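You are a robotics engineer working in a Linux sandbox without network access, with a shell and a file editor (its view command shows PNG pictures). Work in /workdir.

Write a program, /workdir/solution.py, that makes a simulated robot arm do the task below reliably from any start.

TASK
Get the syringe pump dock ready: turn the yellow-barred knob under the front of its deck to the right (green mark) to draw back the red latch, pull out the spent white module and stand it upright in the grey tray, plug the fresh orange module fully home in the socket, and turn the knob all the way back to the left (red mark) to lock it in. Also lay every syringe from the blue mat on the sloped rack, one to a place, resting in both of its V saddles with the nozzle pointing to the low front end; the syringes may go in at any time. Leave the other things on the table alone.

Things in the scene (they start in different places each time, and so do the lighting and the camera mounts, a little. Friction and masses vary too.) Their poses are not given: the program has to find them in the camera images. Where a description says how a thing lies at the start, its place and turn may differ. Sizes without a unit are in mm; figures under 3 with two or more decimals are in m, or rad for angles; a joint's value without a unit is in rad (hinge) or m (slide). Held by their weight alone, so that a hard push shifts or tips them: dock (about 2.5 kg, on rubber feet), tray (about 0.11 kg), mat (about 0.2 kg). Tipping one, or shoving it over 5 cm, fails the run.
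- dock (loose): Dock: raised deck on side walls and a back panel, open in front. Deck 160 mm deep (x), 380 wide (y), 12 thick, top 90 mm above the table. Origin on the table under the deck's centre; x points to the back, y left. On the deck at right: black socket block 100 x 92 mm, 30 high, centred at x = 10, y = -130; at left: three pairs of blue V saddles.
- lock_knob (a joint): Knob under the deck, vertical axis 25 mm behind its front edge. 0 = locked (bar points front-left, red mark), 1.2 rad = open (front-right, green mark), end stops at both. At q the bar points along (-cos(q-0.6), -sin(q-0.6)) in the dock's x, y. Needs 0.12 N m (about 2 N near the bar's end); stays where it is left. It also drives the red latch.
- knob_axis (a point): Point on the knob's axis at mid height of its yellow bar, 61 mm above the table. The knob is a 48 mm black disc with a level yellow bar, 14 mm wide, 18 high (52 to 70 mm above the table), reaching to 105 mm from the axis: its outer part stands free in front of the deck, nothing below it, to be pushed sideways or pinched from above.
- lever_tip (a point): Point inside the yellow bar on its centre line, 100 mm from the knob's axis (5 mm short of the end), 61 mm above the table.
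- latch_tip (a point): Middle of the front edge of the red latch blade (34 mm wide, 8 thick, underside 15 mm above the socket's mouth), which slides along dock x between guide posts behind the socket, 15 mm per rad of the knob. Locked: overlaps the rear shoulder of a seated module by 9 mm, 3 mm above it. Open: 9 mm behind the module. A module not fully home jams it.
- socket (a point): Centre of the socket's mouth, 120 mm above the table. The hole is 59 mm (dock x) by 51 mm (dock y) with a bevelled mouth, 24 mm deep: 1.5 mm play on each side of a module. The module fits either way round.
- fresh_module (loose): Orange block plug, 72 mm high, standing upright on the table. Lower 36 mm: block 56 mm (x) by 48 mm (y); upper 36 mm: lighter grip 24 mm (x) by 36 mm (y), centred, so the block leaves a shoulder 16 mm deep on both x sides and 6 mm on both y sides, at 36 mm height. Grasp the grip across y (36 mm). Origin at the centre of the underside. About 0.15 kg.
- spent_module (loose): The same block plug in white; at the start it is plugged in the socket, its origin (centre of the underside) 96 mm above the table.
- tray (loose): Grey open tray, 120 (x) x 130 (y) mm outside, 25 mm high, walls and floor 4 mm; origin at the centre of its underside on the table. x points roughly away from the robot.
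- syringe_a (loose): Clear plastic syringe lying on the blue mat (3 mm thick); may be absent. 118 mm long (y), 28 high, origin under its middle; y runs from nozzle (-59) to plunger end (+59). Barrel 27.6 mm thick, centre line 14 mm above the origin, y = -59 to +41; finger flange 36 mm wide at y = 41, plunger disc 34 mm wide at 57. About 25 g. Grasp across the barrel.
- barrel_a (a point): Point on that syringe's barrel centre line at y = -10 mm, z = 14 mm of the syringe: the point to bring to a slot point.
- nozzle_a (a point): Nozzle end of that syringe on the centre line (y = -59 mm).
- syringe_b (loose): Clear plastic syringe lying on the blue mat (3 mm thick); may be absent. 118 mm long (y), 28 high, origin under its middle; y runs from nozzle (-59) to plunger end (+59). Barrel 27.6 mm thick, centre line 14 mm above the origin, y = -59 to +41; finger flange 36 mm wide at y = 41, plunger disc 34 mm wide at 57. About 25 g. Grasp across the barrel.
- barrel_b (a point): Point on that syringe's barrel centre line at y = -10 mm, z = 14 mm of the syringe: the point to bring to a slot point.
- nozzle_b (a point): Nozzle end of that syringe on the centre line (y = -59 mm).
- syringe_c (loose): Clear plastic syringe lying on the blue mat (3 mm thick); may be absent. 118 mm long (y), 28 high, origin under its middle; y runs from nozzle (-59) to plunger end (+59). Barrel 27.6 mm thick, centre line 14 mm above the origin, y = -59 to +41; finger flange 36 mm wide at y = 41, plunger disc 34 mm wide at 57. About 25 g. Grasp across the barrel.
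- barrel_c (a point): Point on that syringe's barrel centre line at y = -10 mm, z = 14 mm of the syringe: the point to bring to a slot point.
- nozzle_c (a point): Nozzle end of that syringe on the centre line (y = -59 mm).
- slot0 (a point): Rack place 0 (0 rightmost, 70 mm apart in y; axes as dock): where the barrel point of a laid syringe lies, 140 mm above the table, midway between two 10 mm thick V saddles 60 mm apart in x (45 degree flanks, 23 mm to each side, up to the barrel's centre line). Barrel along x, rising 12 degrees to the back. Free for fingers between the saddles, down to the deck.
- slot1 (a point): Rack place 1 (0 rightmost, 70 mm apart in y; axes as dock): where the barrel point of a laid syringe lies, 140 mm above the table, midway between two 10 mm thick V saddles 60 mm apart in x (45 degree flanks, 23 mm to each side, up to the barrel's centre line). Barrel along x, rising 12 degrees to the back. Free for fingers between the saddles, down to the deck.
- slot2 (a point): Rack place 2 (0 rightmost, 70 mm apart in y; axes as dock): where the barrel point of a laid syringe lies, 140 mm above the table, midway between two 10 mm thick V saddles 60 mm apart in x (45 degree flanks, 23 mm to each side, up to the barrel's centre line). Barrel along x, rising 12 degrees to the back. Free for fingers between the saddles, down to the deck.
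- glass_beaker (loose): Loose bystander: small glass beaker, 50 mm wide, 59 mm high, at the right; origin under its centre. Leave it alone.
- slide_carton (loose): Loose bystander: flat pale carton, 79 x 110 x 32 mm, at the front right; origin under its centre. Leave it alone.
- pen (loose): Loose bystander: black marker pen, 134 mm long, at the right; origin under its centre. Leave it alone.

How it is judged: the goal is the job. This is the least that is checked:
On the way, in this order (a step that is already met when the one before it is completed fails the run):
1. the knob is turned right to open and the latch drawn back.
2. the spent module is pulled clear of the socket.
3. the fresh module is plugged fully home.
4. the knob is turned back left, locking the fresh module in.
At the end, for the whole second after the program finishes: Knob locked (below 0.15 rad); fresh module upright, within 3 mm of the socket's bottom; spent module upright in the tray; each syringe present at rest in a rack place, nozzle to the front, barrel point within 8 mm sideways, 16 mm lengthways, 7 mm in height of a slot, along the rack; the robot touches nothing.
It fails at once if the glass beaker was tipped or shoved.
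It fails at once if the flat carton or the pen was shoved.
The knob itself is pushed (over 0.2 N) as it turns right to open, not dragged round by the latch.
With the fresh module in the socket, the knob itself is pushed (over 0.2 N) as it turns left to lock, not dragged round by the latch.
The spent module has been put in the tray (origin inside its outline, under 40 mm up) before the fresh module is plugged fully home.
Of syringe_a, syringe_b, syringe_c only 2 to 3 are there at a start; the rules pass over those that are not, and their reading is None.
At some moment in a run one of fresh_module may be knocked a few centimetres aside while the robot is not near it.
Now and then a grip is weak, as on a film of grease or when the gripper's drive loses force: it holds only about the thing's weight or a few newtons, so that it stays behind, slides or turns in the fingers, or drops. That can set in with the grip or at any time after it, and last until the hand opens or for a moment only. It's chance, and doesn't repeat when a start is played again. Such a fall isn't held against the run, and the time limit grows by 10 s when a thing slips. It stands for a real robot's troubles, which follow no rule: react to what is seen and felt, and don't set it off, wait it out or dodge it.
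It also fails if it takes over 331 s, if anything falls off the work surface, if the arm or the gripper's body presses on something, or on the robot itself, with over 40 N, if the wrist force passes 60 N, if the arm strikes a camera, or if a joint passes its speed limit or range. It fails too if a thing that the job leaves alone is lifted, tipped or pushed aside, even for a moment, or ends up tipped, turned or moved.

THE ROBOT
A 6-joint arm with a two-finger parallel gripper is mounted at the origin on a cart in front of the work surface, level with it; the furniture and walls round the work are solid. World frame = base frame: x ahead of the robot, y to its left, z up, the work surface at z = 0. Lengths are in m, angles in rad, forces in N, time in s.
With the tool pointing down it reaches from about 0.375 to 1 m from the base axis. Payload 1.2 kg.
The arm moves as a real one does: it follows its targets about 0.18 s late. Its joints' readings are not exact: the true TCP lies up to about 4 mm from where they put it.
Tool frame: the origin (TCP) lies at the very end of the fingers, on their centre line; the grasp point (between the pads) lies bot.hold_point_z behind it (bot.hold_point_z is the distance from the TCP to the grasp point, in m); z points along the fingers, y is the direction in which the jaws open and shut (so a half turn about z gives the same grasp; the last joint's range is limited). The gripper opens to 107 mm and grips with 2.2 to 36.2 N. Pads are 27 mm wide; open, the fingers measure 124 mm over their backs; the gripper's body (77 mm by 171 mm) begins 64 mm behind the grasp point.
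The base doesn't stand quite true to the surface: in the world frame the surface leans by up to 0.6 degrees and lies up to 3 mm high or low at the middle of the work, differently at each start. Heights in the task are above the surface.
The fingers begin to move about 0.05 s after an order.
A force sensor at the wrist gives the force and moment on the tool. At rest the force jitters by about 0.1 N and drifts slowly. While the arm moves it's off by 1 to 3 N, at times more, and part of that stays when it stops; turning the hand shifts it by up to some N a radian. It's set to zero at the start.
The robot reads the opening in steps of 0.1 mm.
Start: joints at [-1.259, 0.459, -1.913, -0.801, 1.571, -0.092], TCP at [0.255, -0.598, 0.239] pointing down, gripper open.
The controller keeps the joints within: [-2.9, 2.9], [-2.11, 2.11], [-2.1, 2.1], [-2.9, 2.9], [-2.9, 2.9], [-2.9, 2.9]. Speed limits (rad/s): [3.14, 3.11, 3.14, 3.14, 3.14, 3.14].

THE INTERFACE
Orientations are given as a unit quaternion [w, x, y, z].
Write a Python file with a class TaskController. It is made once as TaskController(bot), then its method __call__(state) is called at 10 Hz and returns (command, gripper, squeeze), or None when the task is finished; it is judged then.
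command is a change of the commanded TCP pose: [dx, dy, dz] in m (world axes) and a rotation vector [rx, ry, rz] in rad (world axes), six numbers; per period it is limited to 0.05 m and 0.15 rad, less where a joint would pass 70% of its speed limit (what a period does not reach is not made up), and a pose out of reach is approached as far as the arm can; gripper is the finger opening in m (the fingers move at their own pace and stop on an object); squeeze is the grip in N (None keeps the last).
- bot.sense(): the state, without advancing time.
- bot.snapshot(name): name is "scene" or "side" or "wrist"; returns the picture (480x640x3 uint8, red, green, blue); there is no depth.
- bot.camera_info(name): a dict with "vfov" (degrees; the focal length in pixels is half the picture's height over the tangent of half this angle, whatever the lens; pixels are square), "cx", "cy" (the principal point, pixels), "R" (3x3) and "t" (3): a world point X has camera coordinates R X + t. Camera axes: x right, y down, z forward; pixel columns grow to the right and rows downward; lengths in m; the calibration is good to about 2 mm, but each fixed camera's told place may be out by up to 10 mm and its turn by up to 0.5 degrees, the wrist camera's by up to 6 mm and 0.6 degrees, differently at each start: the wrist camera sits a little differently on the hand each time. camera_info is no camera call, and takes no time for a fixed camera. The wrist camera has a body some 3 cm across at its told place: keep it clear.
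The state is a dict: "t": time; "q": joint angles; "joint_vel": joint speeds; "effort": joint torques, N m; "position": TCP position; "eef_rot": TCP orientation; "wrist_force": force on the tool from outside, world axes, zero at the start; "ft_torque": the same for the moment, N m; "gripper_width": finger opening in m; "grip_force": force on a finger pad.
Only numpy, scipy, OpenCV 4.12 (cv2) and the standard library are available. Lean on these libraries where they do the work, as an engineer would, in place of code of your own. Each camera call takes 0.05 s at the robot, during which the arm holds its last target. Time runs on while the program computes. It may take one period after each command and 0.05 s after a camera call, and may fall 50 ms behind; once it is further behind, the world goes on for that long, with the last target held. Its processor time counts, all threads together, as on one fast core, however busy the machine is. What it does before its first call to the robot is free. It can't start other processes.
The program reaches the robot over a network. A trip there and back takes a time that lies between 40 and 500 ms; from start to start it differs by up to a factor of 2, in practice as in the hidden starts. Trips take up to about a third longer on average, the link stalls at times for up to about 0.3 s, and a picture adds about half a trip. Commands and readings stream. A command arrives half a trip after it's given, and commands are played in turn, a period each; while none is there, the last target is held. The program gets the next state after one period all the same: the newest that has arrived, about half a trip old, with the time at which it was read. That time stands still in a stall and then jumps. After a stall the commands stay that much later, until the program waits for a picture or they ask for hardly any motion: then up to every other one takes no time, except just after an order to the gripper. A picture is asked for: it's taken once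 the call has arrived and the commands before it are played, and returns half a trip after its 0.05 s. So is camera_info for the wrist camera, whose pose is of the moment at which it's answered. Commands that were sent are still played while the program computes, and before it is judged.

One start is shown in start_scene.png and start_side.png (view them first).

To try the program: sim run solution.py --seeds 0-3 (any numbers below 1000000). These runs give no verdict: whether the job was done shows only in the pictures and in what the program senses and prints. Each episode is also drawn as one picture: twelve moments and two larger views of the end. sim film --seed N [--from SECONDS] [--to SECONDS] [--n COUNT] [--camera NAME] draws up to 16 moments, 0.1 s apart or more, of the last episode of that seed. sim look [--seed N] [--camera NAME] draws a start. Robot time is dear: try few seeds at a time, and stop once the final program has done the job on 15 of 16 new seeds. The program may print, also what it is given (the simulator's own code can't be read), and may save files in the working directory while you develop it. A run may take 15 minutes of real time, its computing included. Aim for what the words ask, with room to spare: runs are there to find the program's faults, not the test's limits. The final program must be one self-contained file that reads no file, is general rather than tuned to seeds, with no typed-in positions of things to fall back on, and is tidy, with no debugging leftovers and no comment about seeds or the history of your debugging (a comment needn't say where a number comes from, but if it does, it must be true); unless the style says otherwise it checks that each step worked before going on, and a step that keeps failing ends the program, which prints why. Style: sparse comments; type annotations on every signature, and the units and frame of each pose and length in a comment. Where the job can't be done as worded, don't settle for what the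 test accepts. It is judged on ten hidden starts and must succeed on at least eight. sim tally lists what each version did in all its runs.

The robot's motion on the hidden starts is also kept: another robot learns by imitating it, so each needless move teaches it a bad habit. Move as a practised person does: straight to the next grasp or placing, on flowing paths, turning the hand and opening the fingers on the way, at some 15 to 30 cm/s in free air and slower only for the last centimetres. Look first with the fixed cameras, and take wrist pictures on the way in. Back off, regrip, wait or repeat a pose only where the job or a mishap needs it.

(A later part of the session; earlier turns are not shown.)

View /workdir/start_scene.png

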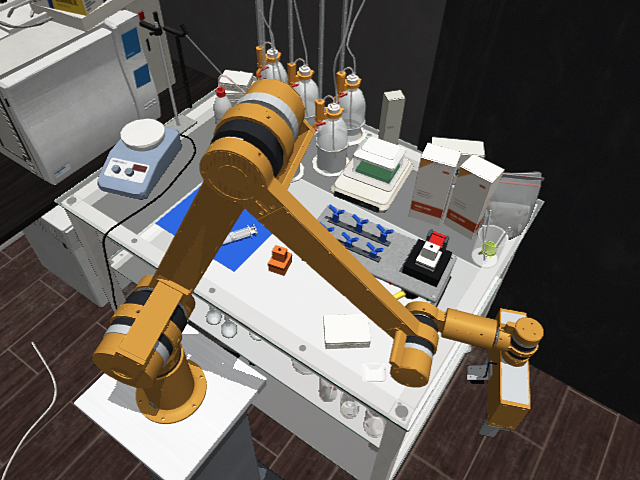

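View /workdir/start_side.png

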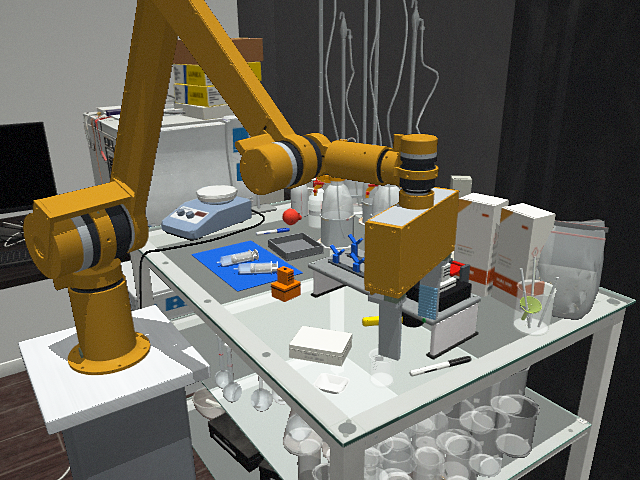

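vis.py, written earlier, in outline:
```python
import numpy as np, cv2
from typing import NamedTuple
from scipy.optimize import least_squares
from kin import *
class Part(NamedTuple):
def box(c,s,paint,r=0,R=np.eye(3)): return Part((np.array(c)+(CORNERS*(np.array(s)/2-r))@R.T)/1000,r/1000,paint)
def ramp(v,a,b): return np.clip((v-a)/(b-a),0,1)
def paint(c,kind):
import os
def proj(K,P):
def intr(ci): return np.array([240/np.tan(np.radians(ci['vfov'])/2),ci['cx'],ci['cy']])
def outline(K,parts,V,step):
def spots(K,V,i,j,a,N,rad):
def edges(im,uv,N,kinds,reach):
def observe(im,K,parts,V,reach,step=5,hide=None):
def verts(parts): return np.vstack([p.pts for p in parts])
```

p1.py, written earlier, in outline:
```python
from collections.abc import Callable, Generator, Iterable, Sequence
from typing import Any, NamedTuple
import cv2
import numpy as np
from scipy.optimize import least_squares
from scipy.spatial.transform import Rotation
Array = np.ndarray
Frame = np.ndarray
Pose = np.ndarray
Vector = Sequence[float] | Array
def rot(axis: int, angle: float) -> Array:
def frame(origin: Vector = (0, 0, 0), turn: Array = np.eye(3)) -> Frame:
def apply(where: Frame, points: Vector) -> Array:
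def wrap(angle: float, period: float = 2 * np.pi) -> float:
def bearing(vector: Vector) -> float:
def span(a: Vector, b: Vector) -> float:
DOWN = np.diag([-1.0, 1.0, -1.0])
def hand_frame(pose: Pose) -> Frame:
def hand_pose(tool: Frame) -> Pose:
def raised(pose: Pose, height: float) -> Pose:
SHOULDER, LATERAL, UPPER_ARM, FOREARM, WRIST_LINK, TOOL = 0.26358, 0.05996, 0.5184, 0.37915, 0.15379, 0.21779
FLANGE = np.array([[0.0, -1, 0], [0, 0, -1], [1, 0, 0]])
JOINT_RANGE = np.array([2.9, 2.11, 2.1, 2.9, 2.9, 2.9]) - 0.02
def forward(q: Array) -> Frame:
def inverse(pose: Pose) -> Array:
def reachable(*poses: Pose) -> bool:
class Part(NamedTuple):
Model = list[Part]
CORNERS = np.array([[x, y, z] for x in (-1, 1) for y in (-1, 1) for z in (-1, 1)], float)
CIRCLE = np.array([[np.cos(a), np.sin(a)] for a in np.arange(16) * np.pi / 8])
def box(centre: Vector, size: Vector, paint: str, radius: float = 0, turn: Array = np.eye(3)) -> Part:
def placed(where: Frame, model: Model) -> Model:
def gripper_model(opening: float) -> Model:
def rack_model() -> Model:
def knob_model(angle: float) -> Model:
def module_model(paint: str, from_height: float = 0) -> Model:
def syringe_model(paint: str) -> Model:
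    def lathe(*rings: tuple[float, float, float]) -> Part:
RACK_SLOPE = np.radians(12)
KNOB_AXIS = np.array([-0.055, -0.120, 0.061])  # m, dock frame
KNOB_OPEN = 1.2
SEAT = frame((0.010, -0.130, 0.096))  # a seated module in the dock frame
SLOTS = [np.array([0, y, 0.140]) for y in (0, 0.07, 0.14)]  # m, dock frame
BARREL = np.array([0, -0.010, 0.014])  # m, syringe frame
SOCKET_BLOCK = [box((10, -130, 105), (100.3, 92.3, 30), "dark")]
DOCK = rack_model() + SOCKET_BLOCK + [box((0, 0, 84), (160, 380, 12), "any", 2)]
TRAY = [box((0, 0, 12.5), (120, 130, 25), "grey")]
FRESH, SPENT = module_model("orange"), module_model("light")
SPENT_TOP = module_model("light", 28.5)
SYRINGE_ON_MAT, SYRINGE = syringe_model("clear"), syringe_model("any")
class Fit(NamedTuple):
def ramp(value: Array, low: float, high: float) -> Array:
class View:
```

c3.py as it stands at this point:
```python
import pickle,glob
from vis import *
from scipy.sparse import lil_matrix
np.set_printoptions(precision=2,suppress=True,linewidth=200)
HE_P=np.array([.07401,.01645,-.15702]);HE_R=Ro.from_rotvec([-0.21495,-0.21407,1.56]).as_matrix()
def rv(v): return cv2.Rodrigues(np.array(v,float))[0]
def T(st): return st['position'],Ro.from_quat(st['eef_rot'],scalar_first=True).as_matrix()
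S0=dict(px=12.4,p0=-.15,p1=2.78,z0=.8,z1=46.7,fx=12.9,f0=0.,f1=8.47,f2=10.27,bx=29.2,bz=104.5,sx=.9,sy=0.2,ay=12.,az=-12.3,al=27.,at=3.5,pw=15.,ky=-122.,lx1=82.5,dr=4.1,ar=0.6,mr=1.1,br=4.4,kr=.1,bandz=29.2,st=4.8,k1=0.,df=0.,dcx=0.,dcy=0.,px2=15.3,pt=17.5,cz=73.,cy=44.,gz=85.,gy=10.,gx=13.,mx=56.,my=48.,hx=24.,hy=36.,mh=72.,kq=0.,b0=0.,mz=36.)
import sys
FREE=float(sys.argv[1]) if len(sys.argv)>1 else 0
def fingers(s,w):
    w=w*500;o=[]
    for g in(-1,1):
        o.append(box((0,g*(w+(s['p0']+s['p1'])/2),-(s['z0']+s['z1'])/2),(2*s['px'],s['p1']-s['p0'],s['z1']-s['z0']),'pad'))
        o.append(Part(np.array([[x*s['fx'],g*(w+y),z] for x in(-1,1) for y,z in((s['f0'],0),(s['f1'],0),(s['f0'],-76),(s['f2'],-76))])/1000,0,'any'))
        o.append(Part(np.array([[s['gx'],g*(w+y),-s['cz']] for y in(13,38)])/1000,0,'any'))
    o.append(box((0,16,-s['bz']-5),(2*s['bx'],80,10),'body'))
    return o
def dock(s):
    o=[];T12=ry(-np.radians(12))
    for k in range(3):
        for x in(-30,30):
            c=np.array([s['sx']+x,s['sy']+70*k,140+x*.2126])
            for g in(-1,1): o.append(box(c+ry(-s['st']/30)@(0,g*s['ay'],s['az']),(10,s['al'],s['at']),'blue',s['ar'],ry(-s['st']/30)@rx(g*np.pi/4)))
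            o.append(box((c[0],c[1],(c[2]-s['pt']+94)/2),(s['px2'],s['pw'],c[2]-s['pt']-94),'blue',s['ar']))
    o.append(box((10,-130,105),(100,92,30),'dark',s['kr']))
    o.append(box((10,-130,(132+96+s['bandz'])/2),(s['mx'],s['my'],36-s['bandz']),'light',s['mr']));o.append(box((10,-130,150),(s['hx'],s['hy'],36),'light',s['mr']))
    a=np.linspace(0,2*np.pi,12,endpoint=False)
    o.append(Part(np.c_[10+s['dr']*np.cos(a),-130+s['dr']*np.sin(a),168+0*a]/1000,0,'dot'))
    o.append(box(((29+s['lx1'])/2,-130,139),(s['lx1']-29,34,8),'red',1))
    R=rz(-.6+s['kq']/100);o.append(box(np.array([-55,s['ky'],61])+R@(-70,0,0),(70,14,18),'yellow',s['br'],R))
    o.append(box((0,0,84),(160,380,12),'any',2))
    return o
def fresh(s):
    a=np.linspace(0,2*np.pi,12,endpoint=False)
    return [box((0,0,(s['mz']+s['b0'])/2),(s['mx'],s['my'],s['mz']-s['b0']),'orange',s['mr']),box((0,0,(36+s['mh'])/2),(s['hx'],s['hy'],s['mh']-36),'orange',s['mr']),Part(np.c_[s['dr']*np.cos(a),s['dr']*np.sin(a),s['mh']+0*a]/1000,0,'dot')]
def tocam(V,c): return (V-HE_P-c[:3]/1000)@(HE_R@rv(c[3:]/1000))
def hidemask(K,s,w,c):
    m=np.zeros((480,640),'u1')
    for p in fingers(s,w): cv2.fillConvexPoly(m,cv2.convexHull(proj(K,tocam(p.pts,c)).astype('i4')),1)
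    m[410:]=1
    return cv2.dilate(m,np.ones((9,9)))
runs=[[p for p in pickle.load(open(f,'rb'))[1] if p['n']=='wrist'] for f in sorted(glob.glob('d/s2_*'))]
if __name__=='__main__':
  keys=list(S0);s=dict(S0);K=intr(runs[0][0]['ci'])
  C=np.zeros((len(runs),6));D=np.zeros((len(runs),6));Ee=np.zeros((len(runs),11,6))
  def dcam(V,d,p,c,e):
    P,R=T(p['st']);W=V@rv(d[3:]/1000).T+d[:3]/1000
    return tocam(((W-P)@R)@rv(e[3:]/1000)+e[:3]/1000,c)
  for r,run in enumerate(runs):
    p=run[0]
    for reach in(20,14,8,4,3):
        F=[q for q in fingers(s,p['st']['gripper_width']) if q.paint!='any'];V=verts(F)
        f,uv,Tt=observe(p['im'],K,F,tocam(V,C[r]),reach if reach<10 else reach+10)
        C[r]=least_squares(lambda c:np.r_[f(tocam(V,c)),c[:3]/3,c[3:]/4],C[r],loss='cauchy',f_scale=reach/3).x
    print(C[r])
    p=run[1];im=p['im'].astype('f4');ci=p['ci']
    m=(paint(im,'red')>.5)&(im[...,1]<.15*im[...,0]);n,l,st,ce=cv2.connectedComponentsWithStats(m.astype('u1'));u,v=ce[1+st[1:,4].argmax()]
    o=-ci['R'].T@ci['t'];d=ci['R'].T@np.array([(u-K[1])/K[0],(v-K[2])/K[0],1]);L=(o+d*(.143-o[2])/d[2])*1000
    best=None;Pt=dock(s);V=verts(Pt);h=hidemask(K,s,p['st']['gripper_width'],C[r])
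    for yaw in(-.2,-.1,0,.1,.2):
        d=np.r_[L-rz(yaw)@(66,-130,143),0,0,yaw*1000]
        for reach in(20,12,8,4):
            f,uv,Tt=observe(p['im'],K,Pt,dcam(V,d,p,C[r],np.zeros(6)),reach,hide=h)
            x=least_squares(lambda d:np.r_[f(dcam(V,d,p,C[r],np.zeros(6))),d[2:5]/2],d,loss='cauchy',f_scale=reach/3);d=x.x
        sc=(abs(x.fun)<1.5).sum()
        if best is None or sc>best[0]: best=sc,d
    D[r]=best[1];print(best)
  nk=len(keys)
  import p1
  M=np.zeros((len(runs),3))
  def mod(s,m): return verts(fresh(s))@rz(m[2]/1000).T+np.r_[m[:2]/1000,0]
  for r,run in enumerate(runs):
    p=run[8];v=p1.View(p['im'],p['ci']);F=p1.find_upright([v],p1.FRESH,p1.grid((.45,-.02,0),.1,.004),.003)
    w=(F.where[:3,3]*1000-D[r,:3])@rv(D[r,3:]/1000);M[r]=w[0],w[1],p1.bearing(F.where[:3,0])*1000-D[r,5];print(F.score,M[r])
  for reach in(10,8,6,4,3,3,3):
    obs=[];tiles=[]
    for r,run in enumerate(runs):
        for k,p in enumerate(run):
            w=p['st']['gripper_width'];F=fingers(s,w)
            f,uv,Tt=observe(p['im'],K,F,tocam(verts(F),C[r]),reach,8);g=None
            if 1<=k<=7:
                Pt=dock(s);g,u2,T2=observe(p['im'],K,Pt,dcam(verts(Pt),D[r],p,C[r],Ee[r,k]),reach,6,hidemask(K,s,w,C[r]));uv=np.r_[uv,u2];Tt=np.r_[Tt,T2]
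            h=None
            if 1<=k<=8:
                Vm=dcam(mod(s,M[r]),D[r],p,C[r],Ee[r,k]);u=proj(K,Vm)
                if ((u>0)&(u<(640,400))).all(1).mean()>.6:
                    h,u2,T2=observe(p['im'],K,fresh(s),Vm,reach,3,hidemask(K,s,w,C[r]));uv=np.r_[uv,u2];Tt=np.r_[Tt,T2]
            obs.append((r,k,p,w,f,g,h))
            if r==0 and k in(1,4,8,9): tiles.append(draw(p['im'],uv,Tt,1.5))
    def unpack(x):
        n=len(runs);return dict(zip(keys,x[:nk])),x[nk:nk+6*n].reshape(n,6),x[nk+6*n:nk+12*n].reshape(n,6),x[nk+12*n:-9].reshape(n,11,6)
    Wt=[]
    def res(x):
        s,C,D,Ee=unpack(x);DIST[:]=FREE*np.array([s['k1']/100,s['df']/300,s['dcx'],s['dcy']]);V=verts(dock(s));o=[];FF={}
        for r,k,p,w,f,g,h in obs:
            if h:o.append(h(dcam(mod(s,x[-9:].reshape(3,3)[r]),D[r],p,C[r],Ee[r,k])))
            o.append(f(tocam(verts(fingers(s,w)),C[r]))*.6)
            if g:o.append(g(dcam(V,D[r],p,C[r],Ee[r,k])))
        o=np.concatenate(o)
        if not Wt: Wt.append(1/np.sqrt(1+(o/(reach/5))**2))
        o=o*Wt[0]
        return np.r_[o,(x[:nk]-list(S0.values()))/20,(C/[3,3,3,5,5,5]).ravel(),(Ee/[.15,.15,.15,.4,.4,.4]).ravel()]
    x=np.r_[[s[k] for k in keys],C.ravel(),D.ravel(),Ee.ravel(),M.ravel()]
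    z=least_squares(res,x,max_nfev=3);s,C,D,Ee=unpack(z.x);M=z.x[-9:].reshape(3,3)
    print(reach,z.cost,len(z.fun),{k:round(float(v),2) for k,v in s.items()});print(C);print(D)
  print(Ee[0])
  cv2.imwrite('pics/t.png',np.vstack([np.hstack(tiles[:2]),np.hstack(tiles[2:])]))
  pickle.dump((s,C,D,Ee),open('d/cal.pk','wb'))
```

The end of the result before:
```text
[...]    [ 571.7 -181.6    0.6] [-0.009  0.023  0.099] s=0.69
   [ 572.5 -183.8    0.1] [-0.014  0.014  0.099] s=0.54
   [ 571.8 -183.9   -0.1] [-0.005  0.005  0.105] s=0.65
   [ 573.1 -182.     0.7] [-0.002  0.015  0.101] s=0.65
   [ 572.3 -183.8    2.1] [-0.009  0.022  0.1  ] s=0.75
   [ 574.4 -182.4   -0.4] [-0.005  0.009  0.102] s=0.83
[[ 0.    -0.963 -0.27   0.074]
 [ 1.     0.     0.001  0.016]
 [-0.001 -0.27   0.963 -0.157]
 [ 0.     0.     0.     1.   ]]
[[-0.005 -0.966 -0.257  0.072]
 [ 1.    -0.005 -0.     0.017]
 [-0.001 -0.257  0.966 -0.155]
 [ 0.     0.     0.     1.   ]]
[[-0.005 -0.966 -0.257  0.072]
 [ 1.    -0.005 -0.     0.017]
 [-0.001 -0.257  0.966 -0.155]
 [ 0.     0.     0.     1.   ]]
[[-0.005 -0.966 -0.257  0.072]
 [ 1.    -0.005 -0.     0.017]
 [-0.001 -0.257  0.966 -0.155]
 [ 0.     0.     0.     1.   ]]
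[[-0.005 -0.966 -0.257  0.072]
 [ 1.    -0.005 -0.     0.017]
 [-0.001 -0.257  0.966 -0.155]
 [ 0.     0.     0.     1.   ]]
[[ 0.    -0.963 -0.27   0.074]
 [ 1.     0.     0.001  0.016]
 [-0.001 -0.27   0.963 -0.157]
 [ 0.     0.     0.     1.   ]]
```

```bash
cd /workdir; cat > c4.py <<'E'
import pickle,glob,sys,os
import vis; vis.GAMMA=1.9
from vis import *
import p1
from scipy.sparse import lil_matrix
np.set_printoptions(precision=1,suppress=True,linewidth=200)
src=open('c3.py').read();exec(src[src.index('HE_P='):src.index('runs=[[')].replace("FREE=float(sys.argv[1]) if len(sys.argv)>1 else 0",""))
FREE=np.array([float(c) for c in sys.argv[1]])
S0.update(pickle.load(open('d/cal.pk','rb'))[0]);S0.update(gx=12.9,cz=73.7,k1=0,df=0,dcx=0,dcy=0,kx=100.,kyy=92.,kz=120.,dx=160.,dy=380.,dr2=2.,dz=90.)
_dock=dock
def dock(s):
    o=_dock(s);return o[:18]+[box((10,-130,(90+s['kz'])/2),(s['kx'],s['kyy'],s['kz']-90),'dark',.3),box((0,0,s['dz']-6),(s['dx'],s['dy'],12),'any',s['dr2'])]
_f=fingers
def fingers(s,w): return [p for p in _f(s,w) if len(p.pts)>2]
def tool(st): return p1.frame(*T(st))
runs={}
def key(ci): return round(float(ci['t'][0]),6)
for f in sorted(glob.glob('d/s0_*')):
    d=pickle.load(open(f,'rb'));runs[key(d['scene'][1])]=dict(v=[(d['wrist'][0],d['st'],False,None)],D=None);K=intr(d['wrist'][1])
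_,_,D3,_=pickle.load(open('d/cal.pk','rb'))
for r,f in enumerate(sorted(glob.glob('d/s2_*'))):
    P=pickle.load(open(f,'rb'))[1];R=runs[key(P[0]['ci'])];R['D']=D3[r].copy()
    R['v']+=[(p['im'],p['st'],True,None) for p in [p for p in P if p['n']=='wrist'][1:8]]
for f in glob.glob('d/r_*'):
    L=pickle.load(open(f,'rb'));R=runs.get(key(L['views'][0]['info']))
    if R is None: continue
    for n,j,w,m,c in L['notes']:
        if n.startswith('dock'):
            v=L['views'][j];V=p1.View(v['im'],v['info'],c)
            for n2,j2,w2,m2,c2 in L['notes']:
                if j2==j and n2=='held': V.hide(p1.placed(w2,[p1.Part(*p) for p in m2]))
            R['v'].append((v['im'],v['st'],True,V.hidden))
            if R['D'] is None: R['D']=np.r_[w[:3,3],Ro.from_matrix(w[:3,:3]).as_rotvec()]*1000
runs=list(runs.values());n=len(runs);keys=list(S0);nk=len(keys);s=dict(S0)
C=np.zeros((n,6));D=np.array([r['D'] if r['D'] is not None else np.zeros(6) for r in runs])
views=[(r,*v) for r,R in enumerate(runs) for v in R['v']];Ee=np.zeros((len(views),6))
for r,R in enumerate(runs):
    im,st,_,_=R['v'][0];F=[q for q in fingers(s,st['gripper_width']) if q.paint=='pad'];V=verts(F)
    for reach in(30,24,8,4):
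        f,uv,Tt=observe(im,K,F,tocam(V,C[r]),reach)
        C[r]=least_squares(lambda c:np.r_[f(tocam(V,c)),c[:3]/3,c[3:]/1],C[r],loss='cauchy',f_scale=reach/5).x
def dcam(V,d,st,c,e):
    P,R=T(st);W=V@rv(d[3:]/1000).T+d[:3]/1000
    return tocam(((W-P)@R)@rv(e[3:]/1000)+e[:3]/1000,c)
def unpack(x): return dict(zip(keys,x[:nk])),x[nk:nk+6*n].reshape(n,6),x[nk+6*n:nk+12*n].reshape(n,6),x[nk+12*n:].reshape(-1,6)
for it,reach in enumerate((14,10,6,4,3,3,3)):
    obs=[]
    for k,(r,im,st,hasd,hid) in enumerate(views):
        w=st['gripper_width'];F=fingers(s,w);f=g=None
        if hid is None or not hid.any():
            F2=F;f,_,_=observe(im,K,F,tocam(verts(F),C[r]),reach,8)
        if hasd:
            h=hidemask(K,s,w,C[r]);h=h if hid is None else h|hid
            g,_,_=observe(im,K,dock(s),dcam(verts(dock(s)),D[r],st,C[r],Ee[k]),reach,6,h)
        obs.append((k,r,st,w,f,g))
    Wt=[];blocks=[]
    def res(x):
        s,C,D,Ee=unpack(x);DIST[:]=FREE*np.array([s['k1']/100,s['df']/300,s['dcx'],s['dcy']]);V=verts(dock(s));o=[];blocks.clear();FF={}
        for k,r,st,w,f,g in obs:
            w=round(w,5)
            if f:
                if w not in FF: FF[w]=verts(fingers(s,w))
                o.append(f(tocam(FF[w],C[r]))*.6);blocks.append((k,r,len(o[-1])))
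            if g:o.append(g(dcam(V,D[r],st,C[r],Ee[k])));blocks.append((k,r,len(o[-1])))
        o=np.concatenate(o)
        if not Wt: Wt.append(1/np.sqrt(1+(o/(reach/5))**2))
        return np.r_[o*Wt[0],(x[:nk]-list(S0.values()))/10,(C/[2,2,2,3,3,3]).ravel(),(D/[1e6,1e6,1e6,3,3,1e6]).ravel(),(Ee/[.2,.2,.2,.5,.5,.5]).ravel()]
    x=np.r_[[s[k] for k in keys],C.ravel(),D.ravel(),Ee.ravel()];r0=res(x);J=np.zeros((len(r0),len(x)));m=len(r0)-len(x)
    rr=np.concatenate([[b[1]]*b[2] for b in blocks]).astype(int);kk=np.concatenate([[b[0]]*b[2] for b in blocks]).astype(int)
    def diff(idx):
        y=x.copy();y[idx]+=1e-3;d=(res(y)-r0)/1e-3;J[m+idx,idx]=d[m+idx];return d[:m]
    for i in range(nk): J[:m,i]=diff(np.array([i]))
    for i in range(6):
        J[np.arange(m),nk+6*rr+i]=diff(nk+6*np.arange(n)+i);J[np.arange(m),nk+6*n+6*rr+i]=diff(nk+6*n+6*np.arange(n)+i);J[np.arange(m),nk+12*n+6*kk+i]=diff(nk+12*n+6*np.arange(len(views))+i)
    from scipy.sparse import csr_matrix
    Js=csr_matrix(J);x=x-np.linalg.solve((Js.T@Js).toarray()+1e-6*np.eye(len(x)),Js.T@r0);r1=res(x);s,C,D,Ee=unpack(x)
print((r1**2).sum()/2,len(r1),{k:round(float(v),2) for k,v in s.items() if abs(v-S0[k])>1e-3});print(np.c_[C,D][:8]);print(C.mean(0),C.std(0))
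pickle.dump((s,C,D),open(f'd/cal{sys.argv[1]}.pk','wb'))
E
export OMP_NUM_THREADS=1 OPENBLAS_NUM_THREADS=1; for a in 0000 1111 0111 1000; do python3 c4.py $a > o$a 2>&1 & done; wait; cat o0000 o1111 o0111 o1000
```

```text
2427.0228040598804 29762 {'px': 12.35, 'p0': -0.16, 'p1': 2.67, 'z0': 0.71, 'z1': 46.54, 'fx': 12.81, 'f0': 0.05, 'f1': 8.41, 'f2': 10.38, 'bx': 32.9, 'bz': 108.19, 'sx': -0.01, 'sy': 0.28, 'ay': 11.94, 'az': -12.08, 'al': 26.06, 'at': 5.45, 'pw': 15.2, 'ar': 0.89, 'st': 7.06, 'px2': 13.57, 'pt': 16.78, 'kx': 100.32, 'kyy': 92.17, 'kz': 120.85, 'dx': 160.85, 'dy': 380.6, 'dr2': 4.0, 'dz': 90.3}
[[   3.1   -0.9    2.8    0.9    1.3   10.8  612.1 -117.2   -0.1    3.5    5.4   69.3]
 [   2.6    5.8    2.7   -3.5   -5.     9.2  579.8 -165.4   -2.8   -6.     4.5  133.7]
 [  -1.3    0.5    2.8    7.9    1.3    4.9  560.1 -128.5   -4.2    0.8   -1.7   30.2]
 [   4.5    1.2    0.6   -2.3   -7.7    4.6  604.8 -180.    -3.2    7.7    4.7   57.6]
 [  -1.     1.    -3.3    0.6   -0.8    7.8  573.3 -182.2    0.6   -2.7   11.6  101. ]
 [  -3.6   -0.6   -0.8   -1.9   -1.7   -2.9  563.4 -122.7   -4.2    5.8    2.8 -130.9]
 [   0.3   -0.2    5.7   -1.5   -3.6   10.6  618.8 -171.2   -0.7    0.3   12.6  -33.5]
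 [  -0.8    2.3    1.4    9.4    0.4    4.1    0.     0.     0.     0.     0.     0. ]]
[ 0.5  1.3  2.   3.5 -1.9  1.8] [2.5 2.2 2.5 4.5 2.6 5. ]
2403.9417113118243 29819 {'px': 12.36, 'p0': -0.14, 'p1': 2.7, 'z0': 0.65, 'z1': 46.57, 'fx': 12.8, 'f0': 0.06, 'f1': 8.44, 'f2': 10.43, 'bx': 32.35, 'bz': 107.85, 'sx': -0.09, 'sy': 0.23, 'ay': 11.95, 'az': -12.04, 'al': 26.06, 'at': 5.44, 'pw': 15.2, 'ar': 0.9, 'st': 7.14, 'k1': 0.52, 'df': 1.1, 'dcx': -0.53, 'dcy': 0.26, 'px2': 13.45, 'pt': 16.85, 'kx': 100.39, 'kyy': 92.25, 'kz': 120.81, 'dx': 160.87, 'dy': 380.57, 'dr2': 4.02, 'dz': 90.28}
[[   3.3   -1.     2.1    0.5    0.5   10.8  612.3 -117.4   -0.6    2.1    5.9   68.4]
 [   2.8    5.8    2.    -4.1   -6.     9.5  580.2 -165.5   -3.2   -7.3    3.9  132.1]
 [  -1.2    0.5    2.     7.9    0.4    5.1  560.2 -128.5   -4.7    0.4   -1.3   29.9]
 [   4.8    1.1   -0.1   -3.5   -8.2    4.3  605.  -180.    -3.5    7.3    4.9   57.8]
 [  -0.9    1.    -4.1    1.1   -1.7    7.9  573.3 -182.2    0.1   -2.9   12.5  100.9]
 [  -3.5   -0.6   -1.6   -1.3   -2.6   -2.7  563.4 -122.7   -4.8    5.1    3.5 -131.3]
 [   0.5   -0.3    5.    -2.4   -4.    10.2  619.  -171.2   -1.    -0.3   12.9  -33.6]
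 [  -0.6    2.1    0.6    9.1    0.2    4.1    0.     0.     0.     0.     0.     0. ]]
[ 0.7  1.2  1.2  3.2 -2.3  1.8] [2.6 2.2 2.5 4.5 2.5 5. ]
2424.514311839907 29834 {'px': 12.35, 'p0': -0.15, 'p1': 2.68, 'z0': 0.61, 'z1': 46.65, 'fx': 12.8, 'f1': 8.41, 'f2': 10.43, 'bx': 32.89, 'bz': 108.51, 'sx': -0.08, 'sy': 0.22, 'ay': 11.94, 'az': -12.05, 'al': 26.06, 'at': 5.45, 'pw': 15.19, 'ar': 0.89, 'st': 7.15, 'df': 1.21, 'dcx': -0.57, 'dcy': 0.44, 'px2': 13.44, 'pt': 16.86, 'kx': 100.32, 'kyy': 92.18, 'kz': 120.82, 'dx': 160.88, 'dy': 380.57, 'dr2': 4.04, 'dz': 90.28}
[[   3.2   -1.     2.3    0.1    0.3   10.7  612.2 -117.3   -0.5    3.     5.9   69.1]
 [   2.7    5.8    2.2   -4.3   -6.3    9.5  580.2 -165.5   -3.1   -6.8    4.1  132.5]
 [  -1.2    0.5    2.1    7.6    0.3    5.1  560.1 -128.5   -4.6    0.3   -0.9   29.9]
 [   4.7    1.1    0.1   -3.5   -8.4    4.4  604.9 -180.    -3.5    7.4    4.9   57.7]
 [  -0.9    1.    -3.9    0.5   -1.8    8.   573.3 -182.2    0.2   -3.1   12.5  100.7]
 [  -3.5   -0.6   -1.5   -2.    -2.7   -2.7  563.4 -122.7   -4.7    5.1    3.4 -131.3]
 [   0.4   -0.3    5.2   -2.6   -4.3   10.3  619.  -171.2   -1.    -0.1   12.7  -33.5]
 [  -0.7    2.2    0.8    8.9    0.1    4.1    0.     0.     0.     0.     0.     0. ]]
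[ 0.6  1.3  1.4  3.  -2.5  1.9] [2.5 2.2 2.5 4.5 2.6 5. ]
2412.0050370208264 29788 {'px': 12.36, 'p0': -0.15, 'p1': 2.69, 'z0': 0.72, 'z1': 46.47, 'fx': 12.81, 'f0': 0.07, 'f1': 8.44, 'f2': 10.38, 'bx': 32.45, 'bz': 107.69, 'sx': -0.03, 'sy': 0.29, 'ay': 11.95, 'az': -12.06, 'al': 26.04, 'at': 5.45, 'pw': 15.21, 'ar': 0.9, 'st': 7.07, 'k1': 0.52, 'px2': 13.56, 'pt': 16.99, 'kx': 100.38, 'kyy': 92.25, 'kz': 120.83, 'dx': 160.84, 'dy': 380.6, 'dr2': 3.98, 'dz': 90.3}
[[   3.1   -0.9    2.6    1.1    1.5   10.9  612.1 -117.3   -0.3    2.6    5.6   68.6]
 [   2.7    5.8    2.5   -3.5   -5.1    9.3  579.9 -165.5   -2.9   -6.7    4.6  132.8]
 [  -1.3    0.5    2.6    8.     1.4    4.9  560.2 -128.5   -4.4    0.9   -2.    30.2]
 [   4.6    1.2    0.4   -2.5   -7.5    4.5  604.8 -180.    -3.3    7.6    4.7   57.8]
 [  -1.     1.    -3.5    1.    -0.8    7.8  573.3 -182.2    0.5   -2.5   11.6  101.2]
 [  -3.6   -0.6   -1.    -1.5   -1.7   -2.9  563.4 -122.7   -4.4    5.9    2.9 -131. ]
 [   0.4   -0.2    5.5   -1.7   -3.3   10.5  618.9 -171.2   -0.7    0.1   12.6  -33.6]
 [  -0.7    2.3    1.2    9.4    0.4    4.     0.     0.     0.     0.     0.     0. ]]
[ 0.6  1.3  1.8  3.4 -1.7  1.7] [2.5 2.2 2.5 4.4 2.5 5. ]
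```

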